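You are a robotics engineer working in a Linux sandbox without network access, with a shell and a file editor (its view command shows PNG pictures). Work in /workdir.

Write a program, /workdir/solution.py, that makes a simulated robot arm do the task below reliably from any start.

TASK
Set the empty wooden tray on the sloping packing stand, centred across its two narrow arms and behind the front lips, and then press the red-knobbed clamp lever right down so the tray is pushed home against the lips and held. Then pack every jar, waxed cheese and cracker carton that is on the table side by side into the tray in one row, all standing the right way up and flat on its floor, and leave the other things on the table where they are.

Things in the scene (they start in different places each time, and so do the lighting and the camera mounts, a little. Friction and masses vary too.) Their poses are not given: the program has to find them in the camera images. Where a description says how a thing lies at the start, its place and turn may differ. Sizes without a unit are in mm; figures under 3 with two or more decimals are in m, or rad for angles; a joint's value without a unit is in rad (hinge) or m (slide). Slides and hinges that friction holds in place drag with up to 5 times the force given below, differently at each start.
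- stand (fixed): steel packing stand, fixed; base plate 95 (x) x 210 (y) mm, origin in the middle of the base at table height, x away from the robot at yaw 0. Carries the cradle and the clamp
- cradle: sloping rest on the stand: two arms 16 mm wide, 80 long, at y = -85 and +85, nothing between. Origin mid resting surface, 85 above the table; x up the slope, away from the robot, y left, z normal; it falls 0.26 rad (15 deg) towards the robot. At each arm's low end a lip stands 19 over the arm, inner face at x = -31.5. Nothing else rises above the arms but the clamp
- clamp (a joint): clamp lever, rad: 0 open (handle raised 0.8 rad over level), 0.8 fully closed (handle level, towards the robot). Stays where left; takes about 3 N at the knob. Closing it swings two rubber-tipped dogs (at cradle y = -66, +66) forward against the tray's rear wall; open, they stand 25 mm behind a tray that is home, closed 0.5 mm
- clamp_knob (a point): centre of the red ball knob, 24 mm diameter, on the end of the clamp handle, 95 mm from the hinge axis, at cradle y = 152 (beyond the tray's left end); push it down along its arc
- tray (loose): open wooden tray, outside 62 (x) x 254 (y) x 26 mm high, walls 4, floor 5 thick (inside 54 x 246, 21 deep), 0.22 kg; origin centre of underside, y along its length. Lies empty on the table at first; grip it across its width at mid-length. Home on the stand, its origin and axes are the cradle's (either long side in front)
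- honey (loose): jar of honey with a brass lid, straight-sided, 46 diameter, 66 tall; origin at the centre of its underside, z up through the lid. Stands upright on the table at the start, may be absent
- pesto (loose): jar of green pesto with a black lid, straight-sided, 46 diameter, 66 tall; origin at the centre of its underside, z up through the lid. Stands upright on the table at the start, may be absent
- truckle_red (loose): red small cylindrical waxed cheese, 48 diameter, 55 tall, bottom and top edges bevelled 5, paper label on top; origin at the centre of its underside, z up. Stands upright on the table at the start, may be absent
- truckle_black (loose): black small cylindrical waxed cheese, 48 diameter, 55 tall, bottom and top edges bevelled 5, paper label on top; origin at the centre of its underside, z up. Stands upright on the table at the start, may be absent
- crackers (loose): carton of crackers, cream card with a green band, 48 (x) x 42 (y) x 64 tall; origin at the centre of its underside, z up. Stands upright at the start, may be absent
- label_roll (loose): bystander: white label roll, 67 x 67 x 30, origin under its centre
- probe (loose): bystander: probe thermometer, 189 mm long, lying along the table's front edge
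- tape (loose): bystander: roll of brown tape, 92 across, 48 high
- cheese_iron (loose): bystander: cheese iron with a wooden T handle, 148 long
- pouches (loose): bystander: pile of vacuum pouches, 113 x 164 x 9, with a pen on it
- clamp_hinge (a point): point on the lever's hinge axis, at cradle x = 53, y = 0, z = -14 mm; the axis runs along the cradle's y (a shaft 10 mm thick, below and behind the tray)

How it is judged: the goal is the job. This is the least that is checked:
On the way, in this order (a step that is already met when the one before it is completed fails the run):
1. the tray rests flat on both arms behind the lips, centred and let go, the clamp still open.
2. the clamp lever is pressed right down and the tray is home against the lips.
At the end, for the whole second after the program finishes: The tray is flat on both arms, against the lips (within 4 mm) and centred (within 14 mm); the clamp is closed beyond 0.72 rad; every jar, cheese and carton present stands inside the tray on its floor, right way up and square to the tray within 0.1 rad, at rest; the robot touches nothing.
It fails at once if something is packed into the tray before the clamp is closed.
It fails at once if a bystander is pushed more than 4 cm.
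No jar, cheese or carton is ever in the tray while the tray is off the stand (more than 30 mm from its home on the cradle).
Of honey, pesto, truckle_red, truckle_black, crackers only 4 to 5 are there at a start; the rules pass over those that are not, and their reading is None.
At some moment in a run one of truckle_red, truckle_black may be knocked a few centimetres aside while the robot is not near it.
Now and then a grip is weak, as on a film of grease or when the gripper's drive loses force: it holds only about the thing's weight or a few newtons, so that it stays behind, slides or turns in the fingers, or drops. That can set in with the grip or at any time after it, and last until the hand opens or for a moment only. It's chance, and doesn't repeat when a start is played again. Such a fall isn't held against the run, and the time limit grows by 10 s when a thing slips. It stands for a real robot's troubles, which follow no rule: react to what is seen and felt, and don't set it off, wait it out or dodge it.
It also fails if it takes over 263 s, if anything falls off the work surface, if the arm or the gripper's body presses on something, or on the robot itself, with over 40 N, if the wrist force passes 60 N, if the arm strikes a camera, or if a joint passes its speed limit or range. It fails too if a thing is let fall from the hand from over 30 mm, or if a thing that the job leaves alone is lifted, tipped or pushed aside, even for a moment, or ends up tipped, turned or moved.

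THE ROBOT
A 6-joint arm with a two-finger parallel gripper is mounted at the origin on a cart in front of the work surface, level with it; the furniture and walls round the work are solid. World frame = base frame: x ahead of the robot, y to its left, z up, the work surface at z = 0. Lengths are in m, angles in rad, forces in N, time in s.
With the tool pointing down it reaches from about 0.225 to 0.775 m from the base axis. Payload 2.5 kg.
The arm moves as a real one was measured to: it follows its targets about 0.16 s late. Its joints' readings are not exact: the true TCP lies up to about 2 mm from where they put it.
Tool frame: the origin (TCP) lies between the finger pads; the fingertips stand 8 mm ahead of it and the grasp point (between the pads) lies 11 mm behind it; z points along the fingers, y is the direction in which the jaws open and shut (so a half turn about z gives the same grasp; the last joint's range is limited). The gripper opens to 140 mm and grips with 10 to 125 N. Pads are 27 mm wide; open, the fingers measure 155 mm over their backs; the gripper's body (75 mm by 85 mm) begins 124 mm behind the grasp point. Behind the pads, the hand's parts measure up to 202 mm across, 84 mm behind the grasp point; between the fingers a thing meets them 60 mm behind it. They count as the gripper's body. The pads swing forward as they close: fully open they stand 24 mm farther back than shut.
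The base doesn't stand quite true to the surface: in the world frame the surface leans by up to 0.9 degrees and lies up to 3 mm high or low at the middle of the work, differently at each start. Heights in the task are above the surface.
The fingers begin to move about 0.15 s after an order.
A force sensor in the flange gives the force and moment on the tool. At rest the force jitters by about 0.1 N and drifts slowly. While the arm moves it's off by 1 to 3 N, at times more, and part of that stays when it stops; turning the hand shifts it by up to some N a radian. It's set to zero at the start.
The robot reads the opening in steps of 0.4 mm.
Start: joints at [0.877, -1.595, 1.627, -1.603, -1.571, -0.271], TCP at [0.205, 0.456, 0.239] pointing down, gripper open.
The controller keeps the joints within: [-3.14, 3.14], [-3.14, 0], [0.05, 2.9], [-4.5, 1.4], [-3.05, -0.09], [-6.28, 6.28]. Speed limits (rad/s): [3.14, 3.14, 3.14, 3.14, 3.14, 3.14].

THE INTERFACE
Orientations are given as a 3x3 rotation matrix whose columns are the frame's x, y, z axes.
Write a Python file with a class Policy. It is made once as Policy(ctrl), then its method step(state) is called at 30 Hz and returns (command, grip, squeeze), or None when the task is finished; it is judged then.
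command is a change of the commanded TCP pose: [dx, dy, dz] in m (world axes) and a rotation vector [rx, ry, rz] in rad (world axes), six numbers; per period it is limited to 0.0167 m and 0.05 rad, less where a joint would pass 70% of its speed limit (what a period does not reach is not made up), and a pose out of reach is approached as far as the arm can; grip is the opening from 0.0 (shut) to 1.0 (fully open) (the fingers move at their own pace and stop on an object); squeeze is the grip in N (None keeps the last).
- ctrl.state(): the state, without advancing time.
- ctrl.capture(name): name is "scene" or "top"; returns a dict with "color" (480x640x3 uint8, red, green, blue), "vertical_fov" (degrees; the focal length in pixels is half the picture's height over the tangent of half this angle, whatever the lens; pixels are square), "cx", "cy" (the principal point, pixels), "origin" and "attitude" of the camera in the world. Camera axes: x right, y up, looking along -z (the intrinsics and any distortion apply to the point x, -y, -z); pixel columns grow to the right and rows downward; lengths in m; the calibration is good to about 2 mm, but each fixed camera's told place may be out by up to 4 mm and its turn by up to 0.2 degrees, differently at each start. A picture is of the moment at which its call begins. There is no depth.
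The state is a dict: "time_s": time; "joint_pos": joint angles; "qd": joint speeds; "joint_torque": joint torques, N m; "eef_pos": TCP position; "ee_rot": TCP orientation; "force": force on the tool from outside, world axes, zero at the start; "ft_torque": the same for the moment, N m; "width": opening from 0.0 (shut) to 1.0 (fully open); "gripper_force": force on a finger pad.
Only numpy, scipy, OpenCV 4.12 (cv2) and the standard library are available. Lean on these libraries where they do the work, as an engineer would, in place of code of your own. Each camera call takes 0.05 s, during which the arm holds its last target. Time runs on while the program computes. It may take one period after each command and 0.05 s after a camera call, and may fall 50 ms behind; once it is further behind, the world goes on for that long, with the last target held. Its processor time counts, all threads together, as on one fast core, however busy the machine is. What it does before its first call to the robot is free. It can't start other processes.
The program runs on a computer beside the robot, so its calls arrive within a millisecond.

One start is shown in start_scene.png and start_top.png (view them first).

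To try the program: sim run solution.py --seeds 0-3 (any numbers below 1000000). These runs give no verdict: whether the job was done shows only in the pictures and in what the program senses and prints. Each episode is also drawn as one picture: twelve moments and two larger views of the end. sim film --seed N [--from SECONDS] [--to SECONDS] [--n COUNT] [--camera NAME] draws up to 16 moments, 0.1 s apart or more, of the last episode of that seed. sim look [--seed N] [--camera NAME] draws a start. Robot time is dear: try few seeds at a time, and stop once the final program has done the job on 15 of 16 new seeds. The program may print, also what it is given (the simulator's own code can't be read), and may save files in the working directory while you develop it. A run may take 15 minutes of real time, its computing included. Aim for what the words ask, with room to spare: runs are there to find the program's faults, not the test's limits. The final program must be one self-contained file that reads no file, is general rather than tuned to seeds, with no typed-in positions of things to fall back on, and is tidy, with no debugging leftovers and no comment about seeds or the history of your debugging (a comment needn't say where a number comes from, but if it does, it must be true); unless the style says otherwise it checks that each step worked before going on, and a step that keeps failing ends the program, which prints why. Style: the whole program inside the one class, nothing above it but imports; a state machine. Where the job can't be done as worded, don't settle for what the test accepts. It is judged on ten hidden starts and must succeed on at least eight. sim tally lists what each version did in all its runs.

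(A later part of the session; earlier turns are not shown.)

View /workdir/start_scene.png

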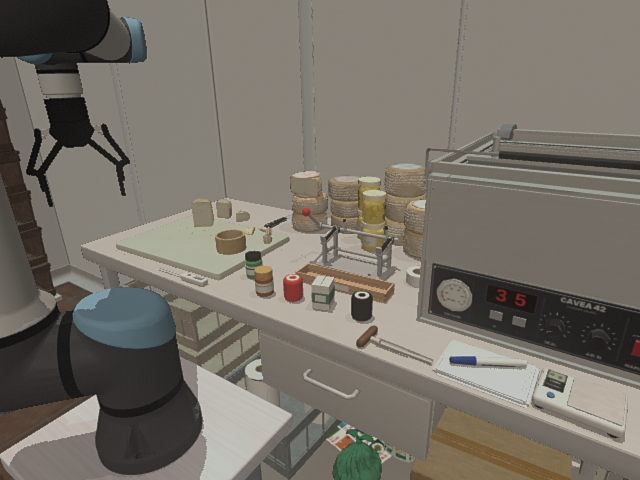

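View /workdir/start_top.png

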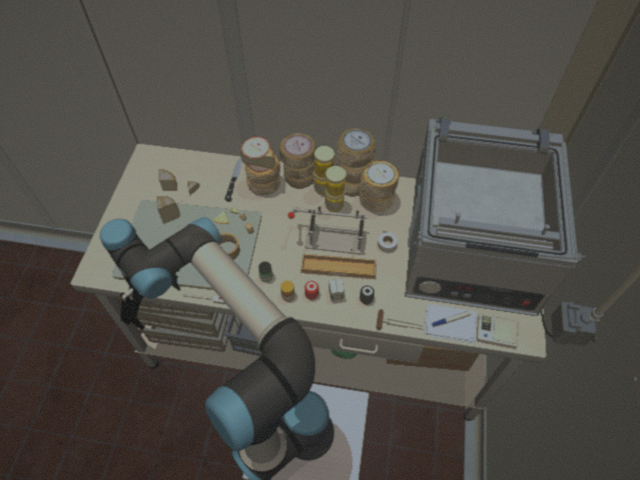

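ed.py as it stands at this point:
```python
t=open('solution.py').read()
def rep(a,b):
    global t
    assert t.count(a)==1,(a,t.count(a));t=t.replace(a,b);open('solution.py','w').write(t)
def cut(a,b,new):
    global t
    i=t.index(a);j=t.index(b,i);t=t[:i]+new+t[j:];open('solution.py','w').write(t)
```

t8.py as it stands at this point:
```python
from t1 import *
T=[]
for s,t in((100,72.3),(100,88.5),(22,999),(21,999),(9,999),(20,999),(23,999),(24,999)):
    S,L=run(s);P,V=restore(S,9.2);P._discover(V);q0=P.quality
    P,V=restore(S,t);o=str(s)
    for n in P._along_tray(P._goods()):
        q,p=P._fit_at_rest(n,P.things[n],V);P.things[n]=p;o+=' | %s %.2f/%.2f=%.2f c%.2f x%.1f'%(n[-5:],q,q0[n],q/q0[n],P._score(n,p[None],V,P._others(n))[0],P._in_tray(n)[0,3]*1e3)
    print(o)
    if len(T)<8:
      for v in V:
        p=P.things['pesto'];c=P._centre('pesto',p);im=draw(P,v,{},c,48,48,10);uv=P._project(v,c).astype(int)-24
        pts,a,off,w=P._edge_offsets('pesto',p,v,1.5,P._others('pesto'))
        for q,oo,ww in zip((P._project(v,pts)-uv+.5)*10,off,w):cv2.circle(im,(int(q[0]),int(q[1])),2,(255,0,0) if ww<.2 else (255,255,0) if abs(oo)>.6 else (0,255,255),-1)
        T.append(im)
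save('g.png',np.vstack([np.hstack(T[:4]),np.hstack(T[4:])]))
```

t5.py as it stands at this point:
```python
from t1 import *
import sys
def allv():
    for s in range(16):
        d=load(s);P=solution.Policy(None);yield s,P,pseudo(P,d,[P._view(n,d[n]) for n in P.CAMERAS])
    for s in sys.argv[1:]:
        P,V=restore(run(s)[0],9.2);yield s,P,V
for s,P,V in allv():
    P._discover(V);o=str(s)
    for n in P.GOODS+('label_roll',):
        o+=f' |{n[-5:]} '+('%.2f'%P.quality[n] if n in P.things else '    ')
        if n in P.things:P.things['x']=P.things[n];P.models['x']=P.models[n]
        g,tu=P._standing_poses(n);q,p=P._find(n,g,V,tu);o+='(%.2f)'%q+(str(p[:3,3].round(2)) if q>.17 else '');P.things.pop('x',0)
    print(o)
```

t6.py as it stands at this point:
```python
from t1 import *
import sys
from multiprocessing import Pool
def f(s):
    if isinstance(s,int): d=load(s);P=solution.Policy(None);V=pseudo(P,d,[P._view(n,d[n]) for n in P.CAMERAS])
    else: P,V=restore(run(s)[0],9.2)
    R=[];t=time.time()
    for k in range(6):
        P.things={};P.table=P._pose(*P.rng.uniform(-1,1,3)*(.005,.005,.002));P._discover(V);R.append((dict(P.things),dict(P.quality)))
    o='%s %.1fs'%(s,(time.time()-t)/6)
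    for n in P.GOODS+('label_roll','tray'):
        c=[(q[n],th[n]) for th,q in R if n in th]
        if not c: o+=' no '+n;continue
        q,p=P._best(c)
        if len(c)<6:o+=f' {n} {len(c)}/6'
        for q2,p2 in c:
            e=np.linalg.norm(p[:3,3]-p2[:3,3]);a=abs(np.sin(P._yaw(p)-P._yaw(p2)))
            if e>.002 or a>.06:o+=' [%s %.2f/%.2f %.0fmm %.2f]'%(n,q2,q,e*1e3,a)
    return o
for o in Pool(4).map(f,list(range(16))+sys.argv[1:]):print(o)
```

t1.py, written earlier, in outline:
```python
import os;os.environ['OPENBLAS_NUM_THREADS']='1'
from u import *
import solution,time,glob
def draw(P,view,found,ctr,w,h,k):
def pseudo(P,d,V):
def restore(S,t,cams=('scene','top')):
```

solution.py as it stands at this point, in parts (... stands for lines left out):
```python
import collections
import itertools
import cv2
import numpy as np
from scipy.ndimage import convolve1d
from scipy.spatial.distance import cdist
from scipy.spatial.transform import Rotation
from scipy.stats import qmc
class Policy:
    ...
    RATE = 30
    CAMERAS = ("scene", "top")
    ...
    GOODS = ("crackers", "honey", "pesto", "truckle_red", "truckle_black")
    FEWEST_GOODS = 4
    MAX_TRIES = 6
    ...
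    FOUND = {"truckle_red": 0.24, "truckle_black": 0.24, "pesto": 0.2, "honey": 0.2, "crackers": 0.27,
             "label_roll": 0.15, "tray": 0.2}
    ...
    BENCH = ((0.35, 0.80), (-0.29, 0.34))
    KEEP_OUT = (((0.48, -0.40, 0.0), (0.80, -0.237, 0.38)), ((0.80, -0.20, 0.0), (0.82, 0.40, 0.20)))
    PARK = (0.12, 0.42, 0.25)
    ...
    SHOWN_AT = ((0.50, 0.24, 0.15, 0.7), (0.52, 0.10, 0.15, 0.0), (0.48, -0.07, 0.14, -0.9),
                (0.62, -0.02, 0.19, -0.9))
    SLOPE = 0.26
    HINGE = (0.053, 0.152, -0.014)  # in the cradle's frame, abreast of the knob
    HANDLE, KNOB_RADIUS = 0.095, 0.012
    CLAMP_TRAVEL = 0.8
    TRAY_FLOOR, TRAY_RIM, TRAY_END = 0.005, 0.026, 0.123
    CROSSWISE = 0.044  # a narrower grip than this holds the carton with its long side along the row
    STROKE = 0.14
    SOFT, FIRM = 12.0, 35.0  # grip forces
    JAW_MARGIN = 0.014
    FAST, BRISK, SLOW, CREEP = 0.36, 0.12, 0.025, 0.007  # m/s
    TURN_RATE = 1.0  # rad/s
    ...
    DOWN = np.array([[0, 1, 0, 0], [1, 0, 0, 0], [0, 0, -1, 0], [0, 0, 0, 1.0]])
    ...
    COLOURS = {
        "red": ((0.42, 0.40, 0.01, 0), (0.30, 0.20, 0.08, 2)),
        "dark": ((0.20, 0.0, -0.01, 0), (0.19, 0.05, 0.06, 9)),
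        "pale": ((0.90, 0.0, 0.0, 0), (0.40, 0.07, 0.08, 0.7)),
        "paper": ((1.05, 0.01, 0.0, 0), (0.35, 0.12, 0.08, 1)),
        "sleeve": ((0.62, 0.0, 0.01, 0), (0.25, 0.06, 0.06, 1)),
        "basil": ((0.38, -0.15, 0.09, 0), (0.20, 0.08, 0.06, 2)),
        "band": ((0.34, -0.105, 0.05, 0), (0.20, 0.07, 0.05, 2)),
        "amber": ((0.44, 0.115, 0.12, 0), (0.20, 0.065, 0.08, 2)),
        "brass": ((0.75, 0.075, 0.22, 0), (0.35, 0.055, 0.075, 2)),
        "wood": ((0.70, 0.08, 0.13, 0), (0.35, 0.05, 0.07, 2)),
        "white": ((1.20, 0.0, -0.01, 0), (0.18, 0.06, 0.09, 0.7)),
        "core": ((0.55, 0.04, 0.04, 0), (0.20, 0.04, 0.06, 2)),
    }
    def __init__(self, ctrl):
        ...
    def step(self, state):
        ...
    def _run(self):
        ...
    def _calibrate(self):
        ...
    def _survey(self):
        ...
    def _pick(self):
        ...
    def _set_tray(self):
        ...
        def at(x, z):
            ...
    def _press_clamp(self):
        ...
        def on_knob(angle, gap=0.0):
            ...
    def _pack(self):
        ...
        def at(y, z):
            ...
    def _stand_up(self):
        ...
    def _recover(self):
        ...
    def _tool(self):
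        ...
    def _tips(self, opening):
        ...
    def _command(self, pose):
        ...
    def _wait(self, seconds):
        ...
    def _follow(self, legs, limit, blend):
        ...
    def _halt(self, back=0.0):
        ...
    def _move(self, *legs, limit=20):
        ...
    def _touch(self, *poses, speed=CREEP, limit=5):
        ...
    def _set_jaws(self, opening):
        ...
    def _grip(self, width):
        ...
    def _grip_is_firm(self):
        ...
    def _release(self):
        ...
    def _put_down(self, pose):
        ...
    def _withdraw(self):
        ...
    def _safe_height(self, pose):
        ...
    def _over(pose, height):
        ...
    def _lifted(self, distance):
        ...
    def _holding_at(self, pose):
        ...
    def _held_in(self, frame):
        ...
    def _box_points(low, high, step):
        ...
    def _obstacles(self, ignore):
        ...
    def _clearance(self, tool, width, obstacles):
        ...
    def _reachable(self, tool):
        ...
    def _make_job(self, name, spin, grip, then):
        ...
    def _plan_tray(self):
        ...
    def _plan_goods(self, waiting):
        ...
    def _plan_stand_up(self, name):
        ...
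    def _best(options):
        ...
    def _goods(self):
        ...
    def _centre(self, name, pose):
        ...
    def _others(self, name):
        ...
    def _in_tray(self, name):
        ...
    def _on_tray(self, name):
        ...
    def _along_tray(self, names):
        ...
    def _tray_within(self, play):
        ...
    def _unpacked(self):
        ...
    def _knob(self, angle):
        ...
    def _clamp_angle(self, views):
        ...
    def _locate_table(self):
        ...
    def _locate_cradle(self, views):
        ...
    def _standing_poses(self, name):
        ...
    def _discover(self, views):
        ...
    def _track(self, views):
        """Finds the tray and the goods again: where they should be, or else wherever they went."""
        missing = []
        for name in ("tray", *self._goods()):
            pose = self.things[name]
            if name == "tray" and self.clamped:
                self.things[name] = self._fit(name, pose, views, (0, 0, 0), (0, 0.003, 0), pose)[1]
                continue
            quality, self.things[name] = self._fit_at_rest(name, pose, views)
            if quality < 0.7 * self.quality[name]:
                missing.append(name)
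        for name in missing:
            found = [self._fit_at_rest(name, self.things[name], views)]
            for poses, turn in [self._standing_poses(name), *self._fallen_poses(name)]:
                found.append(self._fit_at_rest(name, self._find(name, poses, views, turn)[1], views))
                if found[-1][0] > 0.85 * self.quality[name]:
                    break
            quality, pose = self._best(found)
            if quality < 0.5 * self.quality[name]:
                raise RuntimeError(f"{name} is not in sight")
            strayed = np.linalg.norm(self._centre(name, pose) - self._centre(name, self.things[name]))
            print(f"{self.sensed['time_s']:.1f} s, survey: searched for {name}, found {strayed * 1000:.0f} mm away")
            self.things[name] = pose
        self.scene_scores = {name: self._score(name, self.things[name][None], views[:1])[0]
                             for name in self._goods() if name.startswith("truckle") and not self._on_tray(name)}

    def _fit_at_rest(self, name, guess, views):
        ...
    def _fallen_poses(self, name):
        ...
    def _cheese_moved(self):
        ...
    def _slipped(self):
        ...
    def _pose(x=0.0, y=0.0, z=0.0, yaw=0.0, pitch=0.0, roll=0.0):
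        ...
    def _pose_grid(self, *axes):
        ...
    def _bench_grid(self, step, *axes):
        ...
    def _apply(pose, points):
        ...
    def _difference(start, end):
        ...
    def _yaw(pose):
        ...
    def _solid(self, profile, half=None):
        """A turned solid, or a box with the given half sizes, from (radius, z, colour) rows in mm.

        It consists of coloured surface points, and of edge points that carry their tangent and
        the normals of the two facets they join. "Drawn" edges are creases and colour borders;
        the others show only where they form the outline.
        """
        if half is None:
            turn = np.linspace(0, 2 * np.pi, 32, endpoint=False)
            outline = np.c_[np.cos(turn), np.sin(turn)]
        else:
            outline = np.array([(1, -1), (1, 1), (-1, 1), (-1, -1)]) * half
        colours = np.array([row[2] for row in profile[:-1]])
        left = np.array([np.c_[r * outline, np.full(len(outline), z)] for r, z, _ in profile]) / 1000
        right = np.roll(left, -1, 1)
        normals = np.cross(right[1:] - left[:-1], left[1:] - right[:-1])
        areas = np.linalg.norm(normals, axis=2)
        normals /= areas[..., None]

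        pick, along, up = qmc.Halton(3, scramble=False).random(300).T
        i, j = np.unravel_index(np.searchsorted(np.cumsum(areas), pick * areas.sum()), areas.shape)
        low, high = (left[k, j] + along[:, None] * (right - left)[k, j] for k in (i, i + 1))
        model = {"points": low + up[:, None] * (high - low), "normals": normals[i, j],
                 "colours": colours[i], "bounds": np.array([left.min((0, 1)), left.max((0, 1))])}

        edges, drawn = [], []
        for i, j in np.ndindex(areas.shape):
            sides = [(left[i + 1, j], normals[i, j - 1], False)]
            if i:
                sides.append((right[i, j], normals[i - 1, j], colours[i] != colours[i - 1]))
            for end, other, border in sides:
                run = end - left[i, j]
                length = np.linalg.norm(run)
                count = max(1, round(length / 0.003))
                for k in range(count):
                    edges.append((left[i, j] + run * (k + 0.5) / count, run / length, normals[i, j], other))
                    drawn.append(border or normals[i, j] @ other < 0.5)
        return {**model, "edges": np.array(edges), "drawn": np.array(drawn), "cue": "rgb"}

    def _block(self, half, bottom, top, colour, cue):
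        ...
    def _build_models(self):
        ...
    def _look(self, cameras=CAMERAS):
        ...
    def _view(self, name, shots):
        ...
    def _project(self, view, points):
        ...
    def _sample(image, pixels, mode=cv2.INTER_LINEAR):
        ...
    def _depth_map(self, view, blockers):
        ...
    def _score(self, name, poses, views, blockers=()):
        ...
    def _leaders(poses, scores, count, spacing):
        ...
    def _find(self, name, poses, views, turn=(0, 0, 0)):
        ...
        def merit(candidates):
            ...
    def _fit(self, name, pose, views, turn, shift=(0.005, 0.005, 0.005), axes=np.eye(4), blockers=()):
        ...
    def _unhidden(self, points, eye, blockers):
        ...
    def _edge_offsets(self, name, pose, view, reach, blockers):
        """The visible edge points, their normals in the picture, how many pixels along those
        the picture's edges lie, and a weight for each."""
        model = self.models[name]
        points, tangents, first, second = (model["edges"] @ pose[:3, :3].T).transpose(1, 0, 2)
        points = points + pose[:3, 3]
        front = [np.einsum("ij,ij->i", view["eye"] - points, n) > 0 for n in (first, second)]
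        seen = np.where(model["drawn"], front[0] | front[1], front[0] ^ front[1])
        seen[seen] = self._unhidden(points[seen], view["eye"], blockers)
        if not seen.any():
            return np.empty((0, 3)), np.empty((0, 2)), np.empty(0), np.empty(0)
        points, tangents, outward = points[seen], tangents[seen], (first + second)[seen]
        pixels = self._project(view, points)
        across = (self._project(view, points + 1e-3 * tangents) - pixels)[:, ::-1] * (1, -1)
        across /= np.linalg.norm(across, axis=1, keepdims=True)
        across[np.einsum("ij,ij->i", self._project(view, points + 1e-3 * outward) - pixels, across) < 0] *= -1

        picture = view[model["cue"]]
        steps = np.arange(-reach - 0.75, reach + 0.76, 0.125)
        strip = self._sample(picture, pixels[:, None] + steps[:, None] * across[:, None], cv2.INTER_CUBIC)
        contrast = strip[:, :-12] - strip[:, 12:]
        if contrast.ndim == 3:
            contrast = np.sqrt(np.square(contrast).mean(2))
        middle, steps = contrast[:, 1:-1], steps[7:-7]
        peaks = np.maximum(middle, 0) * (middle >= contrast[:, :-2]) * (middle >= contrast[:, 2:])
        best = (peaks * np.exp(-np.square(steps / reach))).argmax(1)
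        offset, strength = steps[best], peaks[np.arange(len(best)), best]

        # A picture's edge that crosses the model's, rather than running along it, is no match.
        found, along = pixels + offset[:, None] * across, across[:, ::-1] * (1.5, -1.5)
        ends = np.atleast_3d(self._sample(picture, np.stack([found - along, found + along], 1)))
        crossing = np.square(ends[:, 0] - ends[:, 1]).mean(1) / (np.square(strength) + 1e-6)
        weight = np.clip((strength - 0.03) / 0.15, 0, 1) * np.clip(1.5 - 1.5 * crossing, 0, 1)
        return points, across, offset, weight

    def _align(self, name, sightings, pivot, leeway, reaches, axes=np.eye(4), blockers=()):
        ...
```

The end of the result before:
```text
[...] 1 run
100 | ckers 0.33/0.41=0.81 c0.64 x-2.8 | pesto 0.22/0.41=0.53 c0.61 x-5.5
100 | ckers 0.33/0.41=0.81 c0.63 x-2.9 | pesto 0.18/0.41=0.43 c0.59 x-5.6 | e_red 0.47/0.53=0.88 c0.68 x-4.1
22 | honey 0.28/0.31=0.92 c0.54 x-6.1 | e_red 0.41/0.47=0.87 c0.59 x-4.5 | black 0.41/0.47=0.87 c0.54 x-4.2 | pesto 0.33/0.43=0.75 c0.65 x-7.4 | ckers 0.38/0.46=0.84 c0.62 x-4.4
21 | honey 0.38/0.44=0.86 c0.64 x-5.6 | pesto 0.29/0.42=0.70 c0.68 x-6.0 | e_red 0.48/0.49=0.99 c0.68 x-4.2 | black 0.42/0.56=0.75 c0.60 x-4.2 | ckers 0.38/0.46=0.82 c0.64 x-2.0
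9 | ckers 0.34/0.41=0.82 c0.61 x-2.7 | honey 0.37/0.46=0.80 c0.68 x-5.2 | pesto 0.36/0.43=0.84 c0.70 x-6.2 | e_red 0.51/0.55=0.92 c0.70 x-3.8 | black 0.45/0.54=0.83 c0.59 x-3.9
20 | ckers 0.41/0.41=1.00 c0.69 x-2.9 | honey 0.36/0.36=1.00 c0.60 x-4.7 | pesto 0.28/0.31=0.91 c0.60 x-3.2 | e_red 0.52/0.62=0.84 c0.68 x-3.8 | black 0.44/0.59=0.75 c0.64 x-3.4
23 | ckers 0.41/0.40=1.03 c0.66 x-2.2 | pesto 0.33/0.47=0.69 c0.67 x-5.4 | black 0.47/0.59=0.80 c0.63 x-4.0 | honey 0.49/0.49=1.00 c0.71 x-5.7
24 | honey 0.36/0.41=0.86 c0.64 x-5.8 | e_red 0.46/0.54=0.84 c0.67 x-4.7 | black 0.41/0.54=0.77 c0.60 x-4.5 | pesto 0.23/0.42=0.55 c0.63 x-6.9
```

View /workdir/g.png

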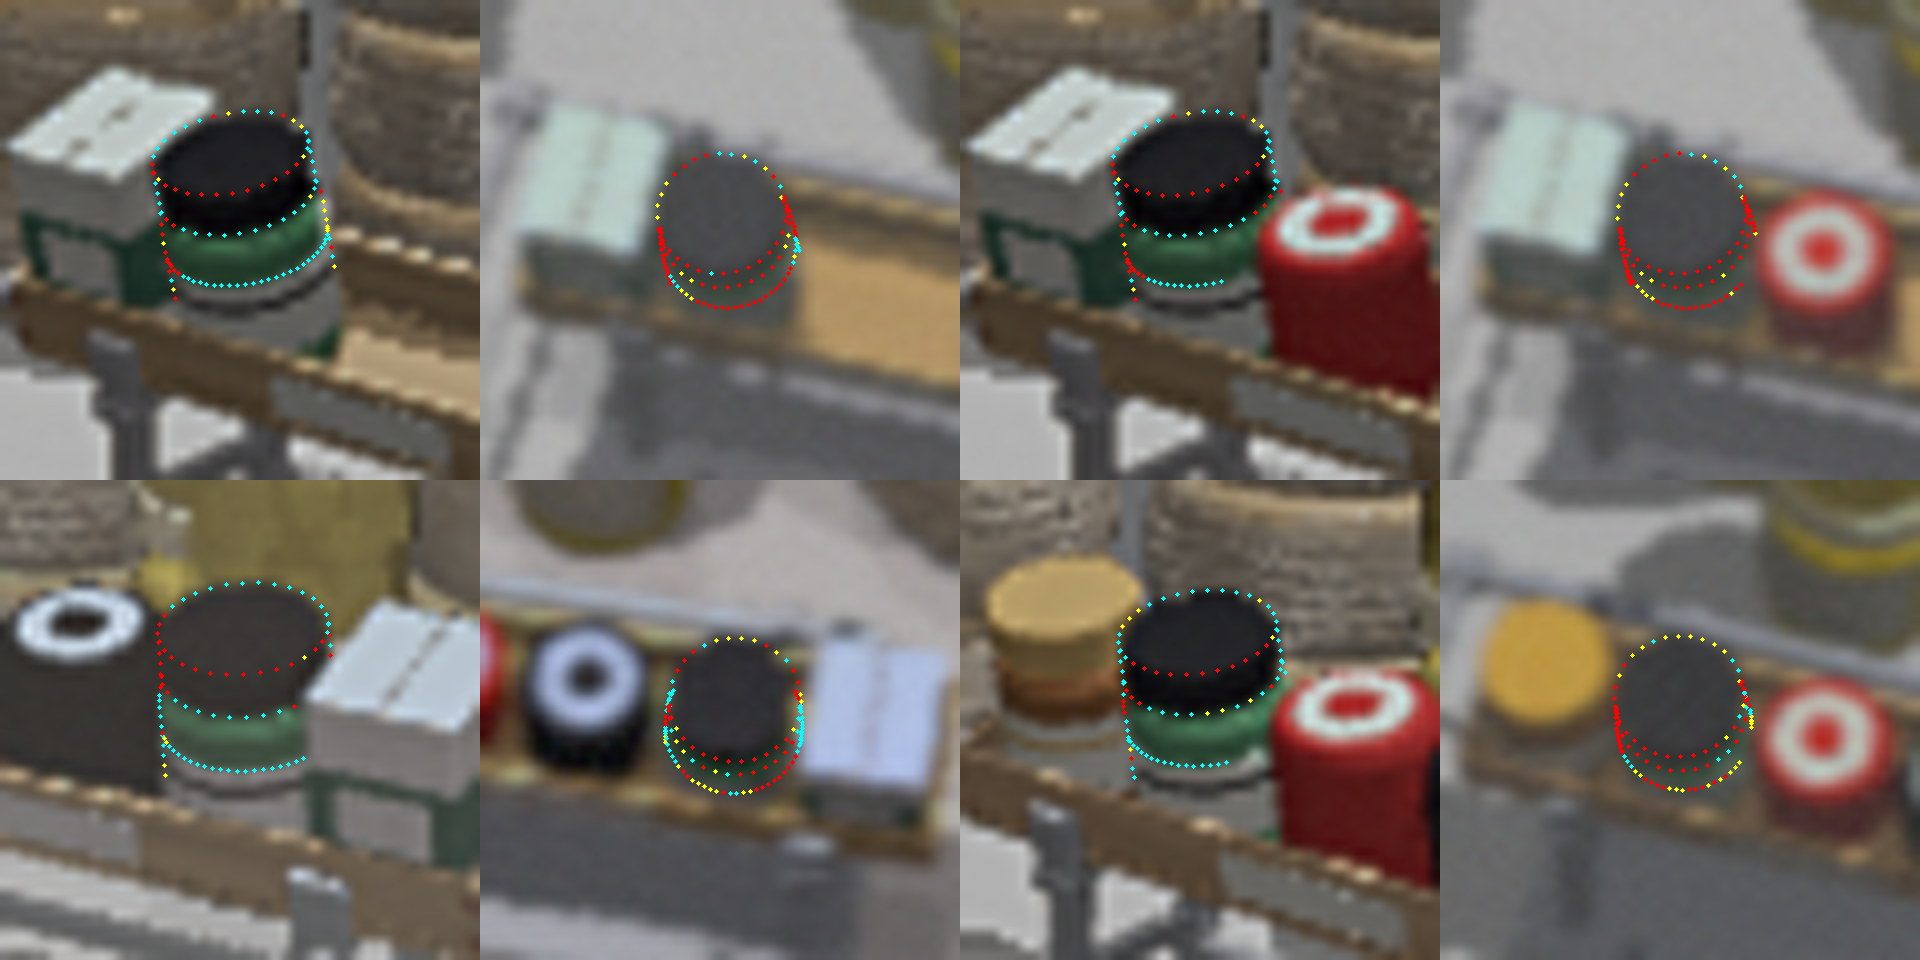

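```bash
cd /workdir; python3 - <<'E'
from ed import *
rep("drawn.append(border or normals[i, j] @ other < 0.5)",'drawn.append(border or (normals[i, j] @ other < 0.5 and colours[i] != "dark"))')
rep('''"Drawn" edges are creases and colour borders;
        the others show only where they form the outline.''','''"Drawn" edges are colour borders and creases that
        are not black; the others show only where they form the outline.''')
rep('''        seen[seen] = self._unhidden''','''        sight = view["eye"] - pose[:3, 3]
        seen &= abs(tangents @ sight) < 0.92 * np.linalg.norm(sight)  # an edge seen end on tells nothing
        seen[seen] = self._unhidden''')
rep("np.clip((strength - 0.03) / 0.15, 0, 1)","np.clip((strength - 0.02) / 0.13, 0, 1)")
cut('''            if quality < 0.7 * self.quality[name]:
                missing''','''            for poses, turn in [self._standing''','''            if name != "tray" and self._on_tray(name):  # the top camera sees little of a packed item
                quality = max(quality, 0.9 * self._fit(name, self.things[name], views[:1], (0, 0, 0), (0, 0, 0))[0])
            if quality < 0.7 * self.quality[name]:
                missing.append(name)
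        for name in missing:
            found = [self._fit_at_rest(name, self.things[name], views)]
''')
cut('''            if quality < 0.5 * self.quality[name]:''','''            print(f"{self.sensed['time_s']:.1f} s, survey: searched''','''            strayed = np.linalg.norm(self._centre(name, pose) - self._centre(name, self.things[name]))
            if quality < (0.3 if strayed < 0.004 else 0.5) * self.quality[name]:
                raise RuntimeError(f"{name} is not in sight")
''')
E
python3 t8.py; python3 t5.py 20 21 22 23 24 25 26 100; python3 t6.py 20 21 22 23 24 25 26 100 | grep "\[\|/6"
```

```text
100 | ckers 0.37/0.41=0.90 c0.63 x-2.7 | pesto 0.28/0.45=0.62 c0.61 x-5.6
100 | ckers 0.37/0.41=0.90 c0.63 x-2.8 | pesto 0.24/0.45=0.53 c0.59 x-5.6 | e_red 0.51/0.54=0.96 c0.68 x-4.1
22 | honey 0.31/0.31=1.01 c0.54 x-6.1 | e_red 0.44/0.47=0.94 c0.59 x-4.5 | black 0.43/0.47=0.90 c0.54 x-4.2 | pesto 0.35/0.47=0.75 c0.65 x-7.7 | ckers 0.41/0.46=0.90 c0.62 x-4.3
21 | honey 0.40/0.45=0.90 c0.64 x-5.7 | pesto 0.33/0.45=0.74 c0.68 x-5.6 | e_red 0.52/0.49=1.06 c0.68 x-4.3 | black 0.44/0.56=0.79 c0.60 x-4.3 | ckers 0.45/0.46=0.96 c0.64 x-1.9
9 | ckers 0.40/0.42=0.97 c0.62 x-2.8 | honey 0.41/0.46=0.90 c0.68 x-5.3 | pesto 0.43/0.48=0.91 c0.70 x-6.1 | e_red 0.51/0.55=0.93 c0.70 x-3.7 | black 0.44/0.54=0.82 c0.59 x-3.8
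20 | ckers 0.46/0.41=1.14 c0.69 x-2.9 | honey 0.35/0.36=0.97 c0.59 x-4.7 | pesto 0.34/0.34=1.00 c0.60 x-3.1 | e_red 0.52/0.61=0.86 c0.68 x-3.8 | black 0.47/0.59=0.79 c0.64 x-3.4
23 | ckers 0.48/0.40=1.20 c0.66 x-2.1 | pesto 0.39/0.50=0.78 c0.67 x-5.3 | black 0.46/0.59=0.79 c0.63 x-4.0 | honey 0.49/0.50=0.99 c0.71 x-5.7
24 | honey 0.38/0.42=0.92 c0.65 x-5.9 | e_red 0.49/0.55=0.91 c0.67 x-4.7 | black 0.44/0.54=0.82 c0.60 x-4.5 | pesto 0.29/0.46=0.63 c0.63 x-6.9
0 |ckers 0.49(0.09) |honey 0.45(0.09) |pesto 0.46(0.05) |e_red 0.54(0.06) |black 0.56(0.11) |_roll 0.44(0.12)
1 |ckers 0.44(0.10) |honey 0.35(0.10) |pesto 0.51(0.05) |e_red 0.60(0.06) |black 0.58(0.11) |_roll 0.38(0.13)
2 |ckers 0.40(0.10) |honey 0.45(0.09) |pesto     (0.06) |e_red 0.60(0.10) |black 0.58(0.11) |_roll 0.60(0.12)
3 |ckers 0.48(0.15) |honey 0.48(0.07) |pesto 0.31(0.09) |e_red 0.62(0.07) |black 0.59(0.12) |_roll 0.46(0.11)
4 |ckers 0.41(0.17)[ 0.66 -0.17 -0.  ] |honey 0.44(0.06) |pesto 0.47(0.06) |e_red 0.49(0.08) |black 0.46(0.10) |_roll 0.34(0.09)
5 |ckers 0.39(0.12) |honey 0.32(0.08) |pesto 0.43(0.06) |e_red 0.53(0.04) |black 0.54(0.11) |_roll 0.32(0.11)
6 |ckers 0.52(0.13) |honey 0.50(0.05) |pesto     (0.05) |e_red 0.56(0.07) |black 0.52(0.11) |_roll 0.36(0.09)
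7 |ckers 0.46(0.18)[0.46 0.05 0.  ] |honey 0.49(0.10) |pesto 0.37(0.09) |e_red 0.52(0.10) |black 0.57(0.14) |_roll 0.39(0.12)
8 |ckers 0.43(0.22)[ 0.7  -0.15 -0.01] |honey     (0.08) |pesto 0.45(0.05) |e_red 0.55(0.10) |black 0.52(0.11) |_roll 0.47(0.09)
9 |ckers 0.40(0.16) |honey 0.40(0.06) |pesto 0.47(0.06) |e_red 0.55(0.09) |black 0.54(0.13) |_roll 0.33(0.12)
10 |ckers 0.46(0.11) |honey 0.49(0.08) |pesto     (0.05) |e_red 0.55(0.04) |black 0.38(0.12) |_roll 0.68(0.12)
11 |ckers     (0.14) |honey 0.46(0.11) |pesto 0.47(0.13) |e_red 0.46(0.07) |black 0.57(0.10) |_roll 0.32(0.11)
12 |ckers 0.44(0.09) |honey 0.43(0.09) |pesto     (0.06) |e_red 0.59(0.06) |black 0.53(0.11) |_roll 0.38(0.10)
13 |ckers 0.46(0.13) |honey 0.52(0.07) |pesto 0.52(0.05) |e_red 0.61(0.06) |black 0.57(0.12) |_roll 0.31(0.12)
14 |ckers 0.47(0.09) |honey     (0.06) |pesto 0.42(0.06) |e_red 0.56(0.07) |black 0.50(0.10) |_roll 0.40(0.11)
15 |ckers 0.40(0.13) |honey 0.49(0.06) |pesto 0.49(0.15) |e_red 0.54(0.13) |black 0.52(0.11) |_roll 0.38(0.09)
20 |ckers 0.41(0.17) |honey 0.36(0.12) |pesto 0.34(0.04) |e_red 0.61(0.06) |black 0.59(0.15) |_roll 0.47(0.16)
21 |ckers 0.46(0.14) |honey 0.45(0.08) |pesto 0.45(0.06) |e_red 0.49(0.07) |black 0.56(0.12) |_roll 0.27(0.10)
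22 |ckers 0.46(0.15) |honey 0.31(0.09) |pesto 0.47(0.07) |e_red 0.47(0.05) |black 0.47(0.10) |_roll 0.40(0.11)
23 |ckers 0.40(0.16) |honey 0.50(0.08) |pesto 0.50(0.04) |e_red     (0.09) |black 0.59(0.13) |_roll 0.56(0.12)
24 |ckers     (0.10) |honey 0.42(0.06) |pesto 0.46(0.10) |e_red 0.55(0.08) |black 0.54(0.13) |_roll 0.21(0.10)
25 |ckers 0.36(0.21)[ 0.55 -0.12 -0.  ] |honey 0.48(0.07) |pesto 0.38(0.08) |e_red 0.54(0.07) |black 0.42(0.16) |_roll 0.32(0.17)[ 0.55 -0.13 -0.  ]
26 |ckers     (0.10) |honey 0.47(0.07) |pesto 0.50(0.05) |e_red 0.65(0.05) |black 0.58(0.12) |_roll 0.38(0.12)
100 |ckers 0.41(0.09) |honey     (0.09) |pesto 0.45(0.09) |e_red 0.54(0.08) |black 0.54(0.08) |_roll 0.27(0.10)
6 2.8s [crackers 0.49/0.52 3mm 0.00] no pesto
8 2.7s [crackers 0.42/0.43 6mm 0.07] [crackers 0.42/0.43 5mm 0.05] [crackers 0.42/0.43 5mm 0.07] [crackers 0.43/0.43 3mm 0.04] [crackers 0.42/0.43 4mm 0.03] no honey
```

```bash
cd /workdir; python3 - <<'E'
from t1 import *
for s in (100,9,20,21,22,23,24,25):
    S,L=run(s);P,V=restore(S,9.2);P._discover(V);q0=P.quality;print('seed',s);o=[]
    for t in [x['t'] for x in S if x['state']=='survey' and x['name']=='top' and 20<x['t']<(90 if s in(100,25) else 999)]:
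        P,V=restore(S,t);P.quality=q0
        try:P._track(V);o.append(len(P._unpacked()))
        except RuntimeError as e:o.append(str(e))
    print('  waiting',o)
E
python3 -m pyflakes solution.py 2>&1 | head -3; awk 'length>120' solution.py
```

```text
seed 100
  waiting [4, 4, 3, 2, 1]
seed 9
39.6 s, survey: searched for truckle_black, found 67 mm away
  waiting [5, 5, 4, 3, 2, 1, 0]
seed 20
  waiting [5, 5, 4, 3, 2, 1, 0]
seed 21
39.6 s, survey: searched for truckle_red, found 45 mm away
  waiting [5, 5, 4, 3, 2, 1, 0]
seed 22
27.8 s, survey: searched for crackers, found 42 mm away
39.1 s, survey: searched for crackers, found 42 mm away
53.4 s, survey: searched for crackers, found 42 mm away
68.5 s, survey: searched for crackers, found 42 mm away
83.4 s, survey: searched for crackers, found 42 mm away
98.1 s, survey: searched for crackers, found 42 mm away
  waiting [5, 5, 4, 3, 2, 1, 0]
seed 23
40.7 s, survey: searched for truckle_black, found 61 mm away
66.7 s, survey: searched for honey, found 74 mm away
83.9 s, survey: searched for honey, found 0 mm away
100.3 s, survey: searched for honey, found 0 mm away
118.7 s, survey: searched for honey, found 0 mm away
  waiting [4, 4, 3, 3, 2, 1, 1, 1, 0]
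seed 24
29.5 s, survey: searched for truckle_red, found 50 mm away
66.5 s, survey: searched for pesto, found 188 mm away
83.8 s, survey: searched for pesto, found 0 mm away
99.8 s, survey: searched for pesto, found 0 mm away
  waiting [4, 4, 3, 3, 2, 1, 1, 0]
seed 25
59.8 s, survey: searched for crackers, found 26 mm away
88.8 s, survey: searched for honey, found 250 mm away
  waiting [5, 5, 5, 4, 4]
```

```bash
cd /workdir; time sim run solution.py --seeds 200-215 | tee f2.log; sim tally | tail -4
```

```text
seed 200: ran (124.47 s, 3.47 s of it while the program computed)
  peaks (forces smoothed over 0.04 s; joint_speed as a share of its limit): {'wrist_N': 19.12, 'joint_speed': 0.56}
  printed:
    Done: the tray is clamped and holds crackers, honey, pesto, truckle_red, truckle_black
seed 201: ran (107.62 s, 3.67 s of it while the program computed)
  peaks (forces smoothed over 0.04 s; joint_speed as a share of its limit): {'wrist_N': 17.31, 'joint_speed': 0.57}
  printed:
    29.8 s, survey: searched for truckle_black, found 37 mm away
    Done: the tray is clamped and holds honey, pesto, truckle_red, truckle_black
seed 202: ran (107.53 s, 4.88 s of it while the program computed)
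  peaks (forces smoothed over 0.04 s; joint_speed as a share of its limit): {'wrist_N': 20.36, 'joint_speed': 0.57}
  printed:
    41.5 s, survey: searched for pesto, found 2 mm away
    41.5 s, survey: searched for truckle_red, found 37 mm away
    Done: the tray is clamped and holds crackers, pesto, truckle_red, truckle_black
seed 203: ran (129.2 s, 3.98 s of it while the program computed)
  peaks (forces smoothed over 0.04 s; joint_speed as a share of its limit): {'wrist_N': 22.62, 'joint_speed': 0.57}
  printed:
    14.7 s, pick: a cheese seems to have moved
    17.9 s, survey: searched for truckle_black, found 40 mm away
    Done: the tray is clamped and holds crackers, honey, pesto, truckle_red, truckle_black
seed 204: ran (106.73 s, 3.35 s of it while the program computed)
  peaks (forces smoothed over 0.04 s; joint_speed as a share of its limit): {'wrist_N': 21.02, 'joint_speed': 0.55}
  printed:
    30.0 s, survey: searched for truckle_red, found 48 mm away
    Done: the tray is clamped and holds crackers, pesto, truckle_red, truckle_black
seed 205: ran (106.72 s, 3.64 s of it while the program computed)
  peaks (forces smoothed over 0.04 s; joint_speed as a share of its limit): {'wrist_N': 17.18, 'joint_speed': 0.56}
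  printed:
    57.7 s, survey: searched for truckle_red, found 64 mm away
    Done: the tray is clamped and holds crackers, honey, pesto, truckle_red
seed 206: ran (107.07 s, 3.06 s of it while the program computed)
  peaks (forces smoothed over 0.04 s; joint_speed as a share of its limit): {'wrist_N': 20.47, 'joint_speed': 0.56}
  printed:
    57.5 s, survey: searched for truckle_black, found 61 mm away
    Done: the tray is clamped and holds crackers, honey, pesto, truckle_black
seed 207: ran (106.53 s, 3.28 s of it while the program computed)
  peaks (forces smoothed over 0.04 s; joint_speed as a share of its limit): {'wrist_N': 14.87, 'joint_speed': 0.54}
  printed:
    Done: the tray is clamped and holds crackers, honey, pesto, truckle_red
seed 208: ran (106.07 s, 4.18 s of it while the program computed)
  peaks (forces smoothed over 0.04 s; joint_speed as a share of its limit): {'wrist_N': 20.54, 'joint_speed': 0.57}
  printed:
    30.2 s, survey: searched for truckle_red, found 67 mm away
    Done: the tray is clamped and holds honey, pesto, truckle_red, truckle_black
seed 209: ran (122.47 s, 2.81 s of it while the program computed)
  peaks (forces smoothed over 0.04 s; joint_speed as a share of its limit): {'wrist_N': 16.96, 'joint_speed': 0.53}
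  printed:
    Done: the tray is clamped and holds crackers, honey, pesto, truckle_red, truckle_black
seed 210: ran (106.96 s, 4.04 s of it while the program computed)
  peaks (forces smoothed over 0.04 s; joint_speed as a share of its limit): {'wrist_N': 20.14, 'joint_speed': 0.56}
  printed:
    41.7 s, survey: searched for truckle_red, found 64 mm away
    Done: the tray is clamped and holds honey, pesto, truckle_red, truckle_black
seed 211: ran (107.23 s, 3.22 s of it while the program computed)
  peaks (forces smoothed over 0.04 s; joint_speed as a share of its limit): {'wrist_N': 18.49, 'joint_speed': 0.56}
  printed:
    29.8 s, survey: searched for truckle_black, found 32 mm away
    Done: the tray is clamped and holds honey, pesto, truckle_red, truckle_black
seed 212: ran (105.76 s, 3.27 s of it while the program computed)
  peaks (forces smoothed over 0.04 s; joint_speed as a share of its limit): {'wrist_N': 14.71, 'joint_speed': 0.57}
  printed:
    Done: the tray is clamped and holds honey, pesto, truckle_red, truckle_black
seed 213: ran (122.21 s, 3.01 s of it while the program computed)
  peaks (forces smoothed over 0.04 s; joint_speed as a share of its limit): {'wrist_N': 15.33, 'joint_speed': 0.57}
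  printed:
    Done: the tray is clamped and holds crackers, honey, pesto, truckle_red, truckle_black
seed 214: ran (106.76 s, 5.04 s of it while the program computed)
  peaks (forces smoothed over 0.04 s; joint_speed as a share of its limit): {'wrist_N': 16.29, 'joint_speed': 0.52}
  printed:
    29.0 s, survey: searched for truckle_black, found 31 mm away
    73.5 s, survey: searched for honey, found 1 mm away
    Done: the tray is clamped and holds crackers, honey, truckle_red, truckle_black
seed 215: ran (106.37 s, 3.92 s of it while the program computed)
  peaks (forces smoothed over 0.04 s; joint_speed as a share of its limit): {'wrist_N': 28.89, 'joint_speed': 0.55}
  printed:
    56.5 s, survey: searched for truckle_red, found 50 mm away
    Done: the tray is clamped and holds honey, pesto, truckle_red, truckle_black
seed 200 drawn, picture: /workdir/pics/film_63_200.png
seed 201 drawn, picture: /workdir/pics/film_63_201.png
seed 202 drawn, picture: /workdir/pics/film_63_202.png
seed 203 drawn, picture: /workdir/pics/film_63_203.png
seed 204 drawn, picture: /workdir/pics/film_63_204.png
seed 205 drawn, picture: /workdir/pics/film_63_205.png
seed 206 drawn, picture: /workdir/pics/film_63_206.png
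seed 207 drawn, picture: /workdir/pics/film_63_207.png
seed 208 drawn, picture: /workdir/pics/film_63_208.png
seed 209 drawn, picture: /workdir/pics/film_63_209.png
seed 210 drawn, picture: /workdir/pics/film_63_210.png
seed 211 drawn, picture: /workdir/pics/film_63_211.png
seed 212 drawn, picture: /workdir/pics/film_63_212.png
seed 213 drawn, picture: /workdir/pics/film_63_213.png
seed 214 drawn, picture: /workdir/pics/film_63_214.png
seed 215 drawn, picture: /workdir/pics/film_63_215.png
16 run
version 9, dev.py: 4 runs, on seeds 23-26; peak wrist force 25 N, highest fall 697 mm, largest shift of a thing to be left alone 0 mm
version 10, solution.py: 8 runs, on seeds 100-107; peak wrist force 22 N, highest fall 0 mm, largest shift of a thing to be left alone 0 mm
version 11, dev.py: 1 runs, on seeds 100; peak wrist force 16 N, highest fall 0 mm, largest shift of a thing to be left alone 0 mm
version 12, solution.py as it stands: 16 runs, on seeds 200-215; peak wrist force 29 N, highest fall 0 mm, largest shift of a thing to be left alone 0 mm

real	26m45.514s
user	0m0.037s
sys	0m0.013s
```

```bash
cd /workdir; python3 - <<'E'
import cv2,numpy as np
for k in (0,1):
    T=[]
    for s in range(200+8*k,208+8*k):
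        im=cv2.imread(f'pics/film_63_{s}.png')
        t=cv2.resize(np.hstack([im[835:1005,190:430],im[835:1005,780:1030]]),None,fx=2,fy=2,interpolation=cv2.INTER_CUBIC);cv2.putText(t,str(s),(5,25),0,.8,(0,0,255),2);T.append(t)
    cv2.imwrite(f'e{k}.png',np.vstack([np.hstack(T[i:i+2]) for i in range(0,8,2)]))
E
grep -n -i "seed\|debug\|open(\|pickle" solution.py; grep -c "searched for truckle" f2.log; python3 - <<'E'
import ast,re
s=open('/workdir/solution.py').read();m=ast.parse(s);print([type(n).__name__ for n in m.body])
print('unused:',[n for n in set(re.findall(r'def (_\w+)',s)+re.findall(r'\b[A-Z_]{4,}\b',s)) if len(re.findall(r'\b'+n+r'\b',s))<2])
E
```

View /workdir/e0.png

View /workdir/e1.png

```text
11
['Import', 'Import', 'Import', 'Import', 'ImportFrom', 'ImportFrom', 'ImportFrom', 'ImportFrom', 'ClassDef']
unused: ['INTER_CUBIC', 'BORDER_REPLICATE', 'INTER_NEAREST', '__init__']
```

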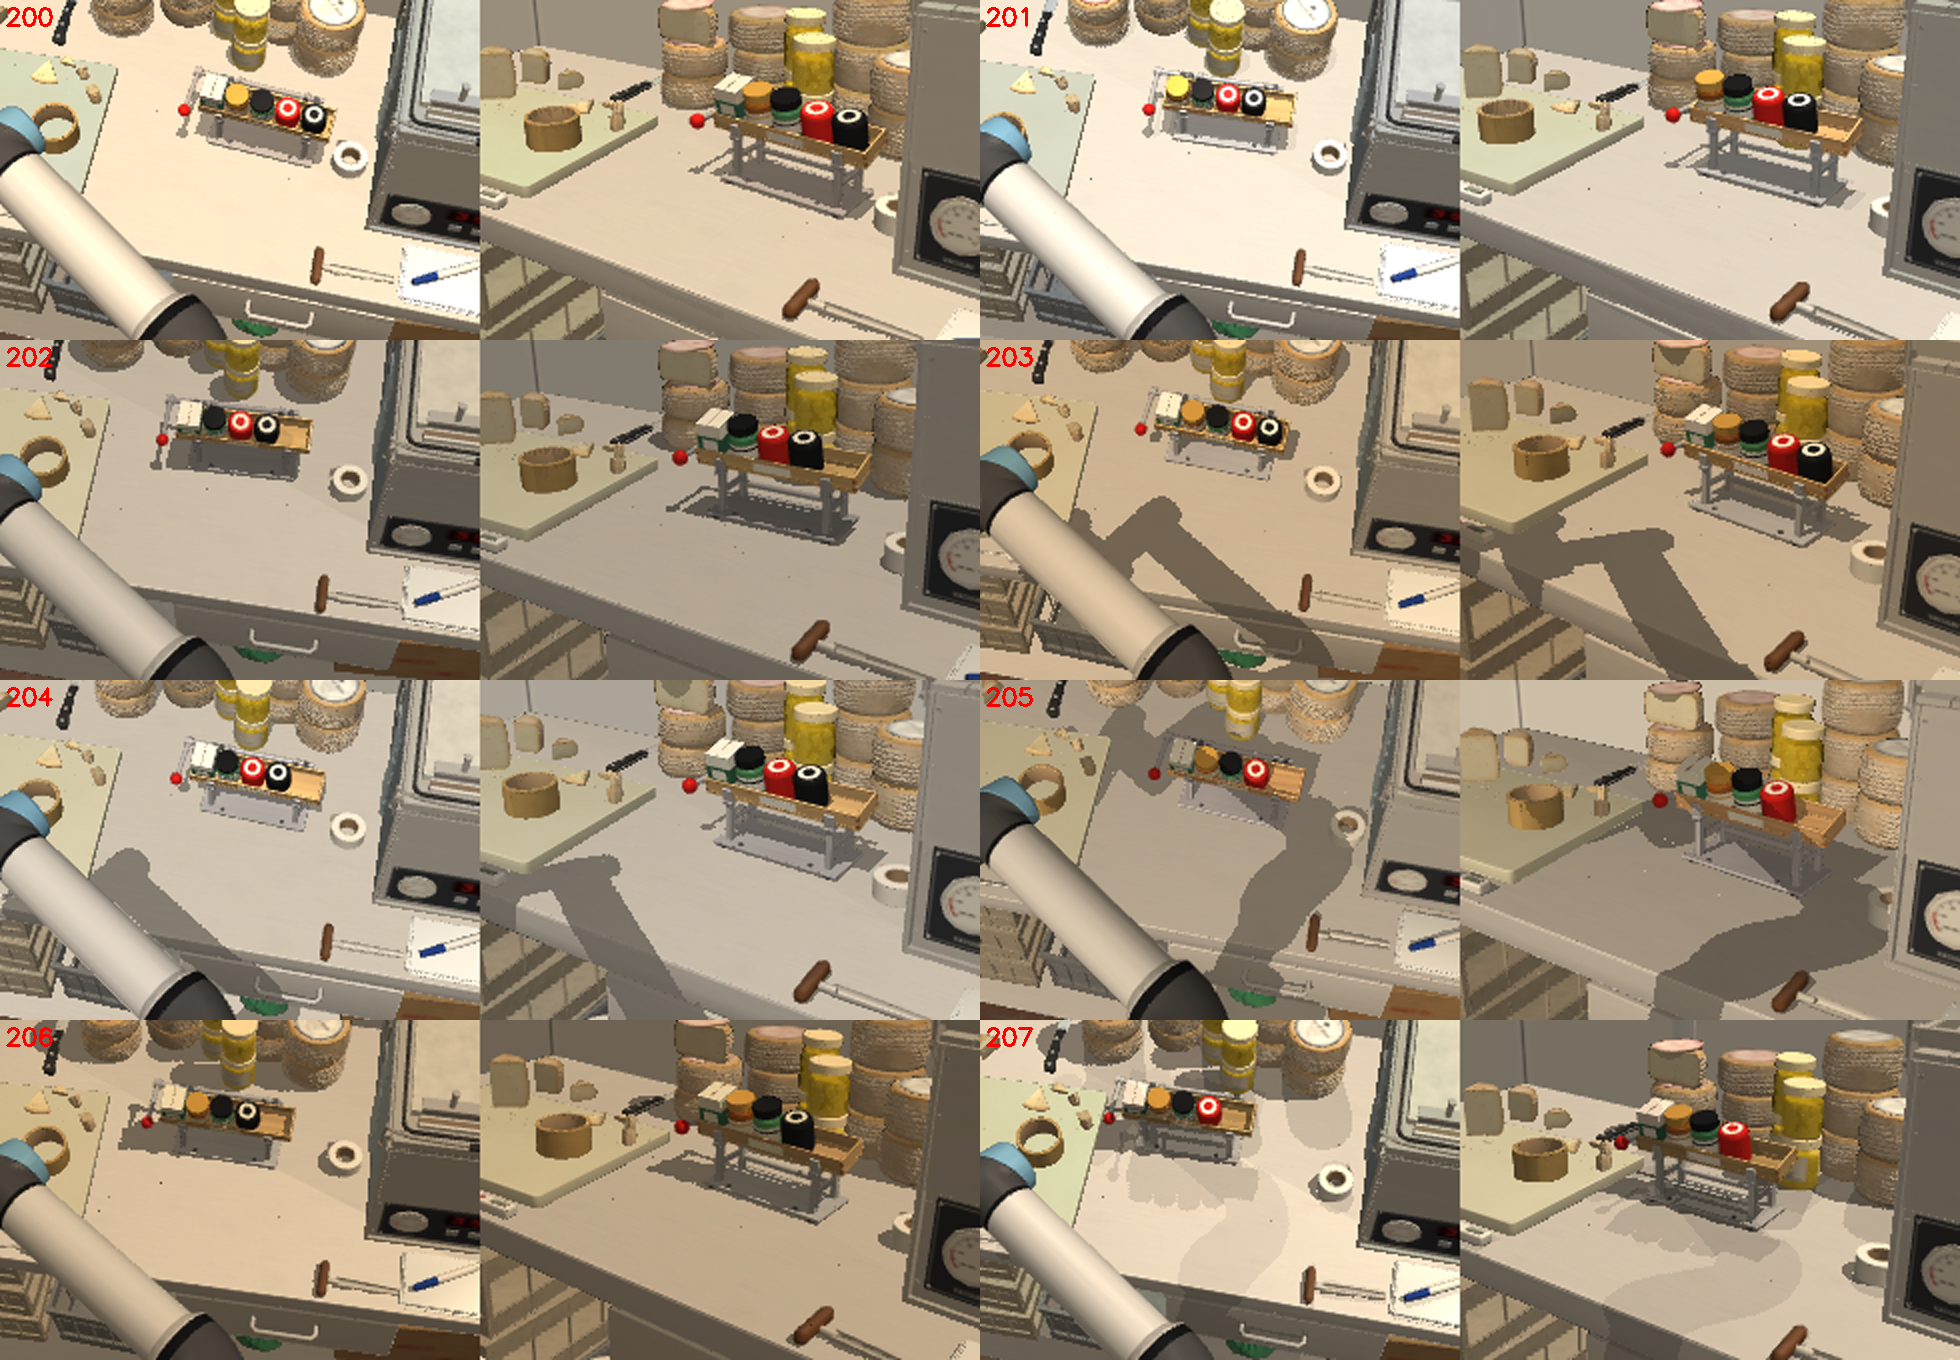

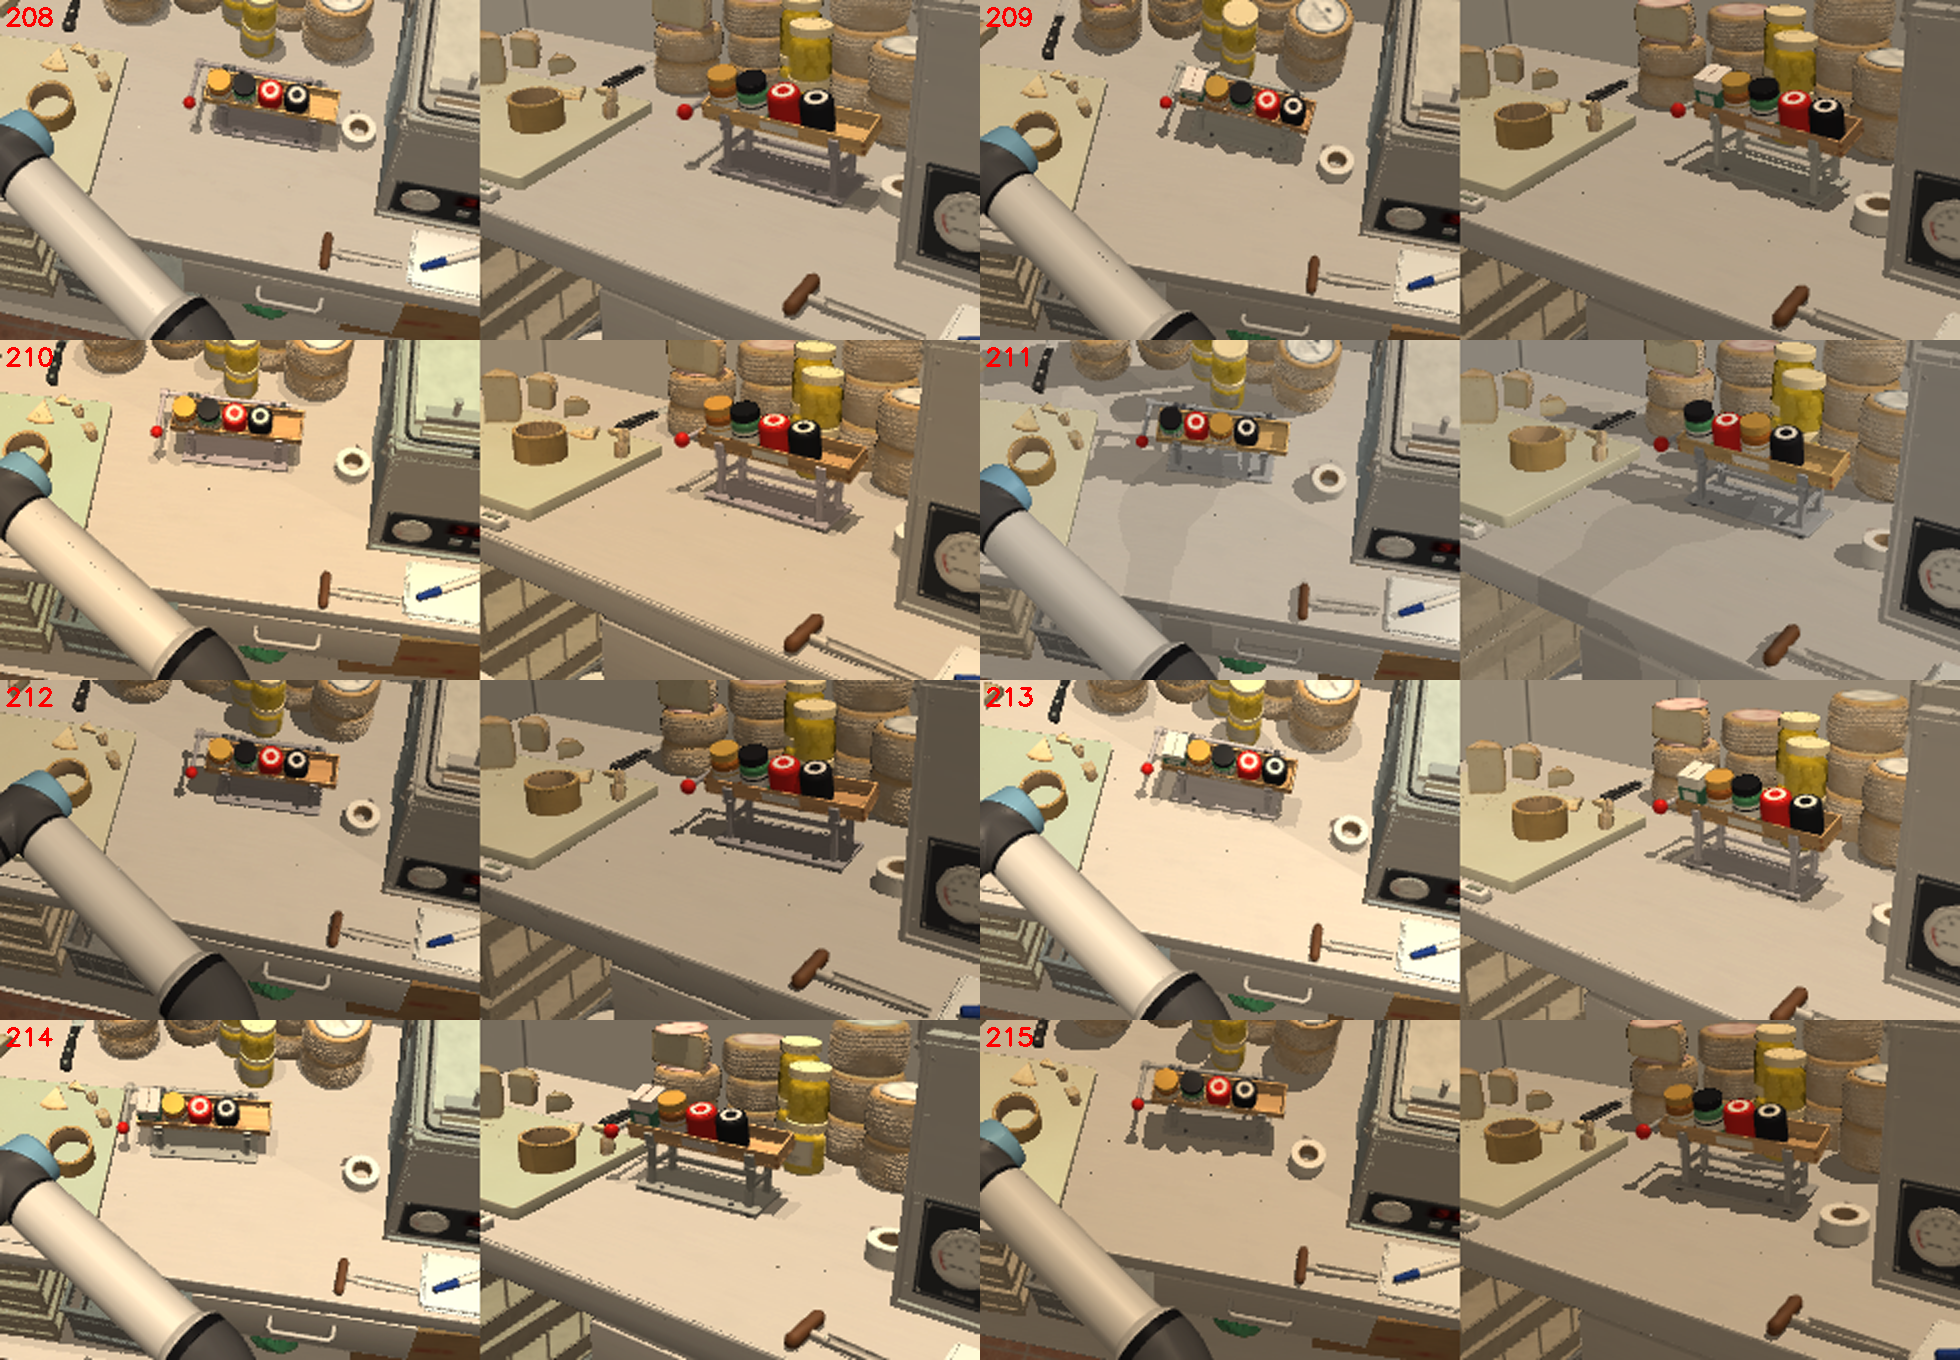

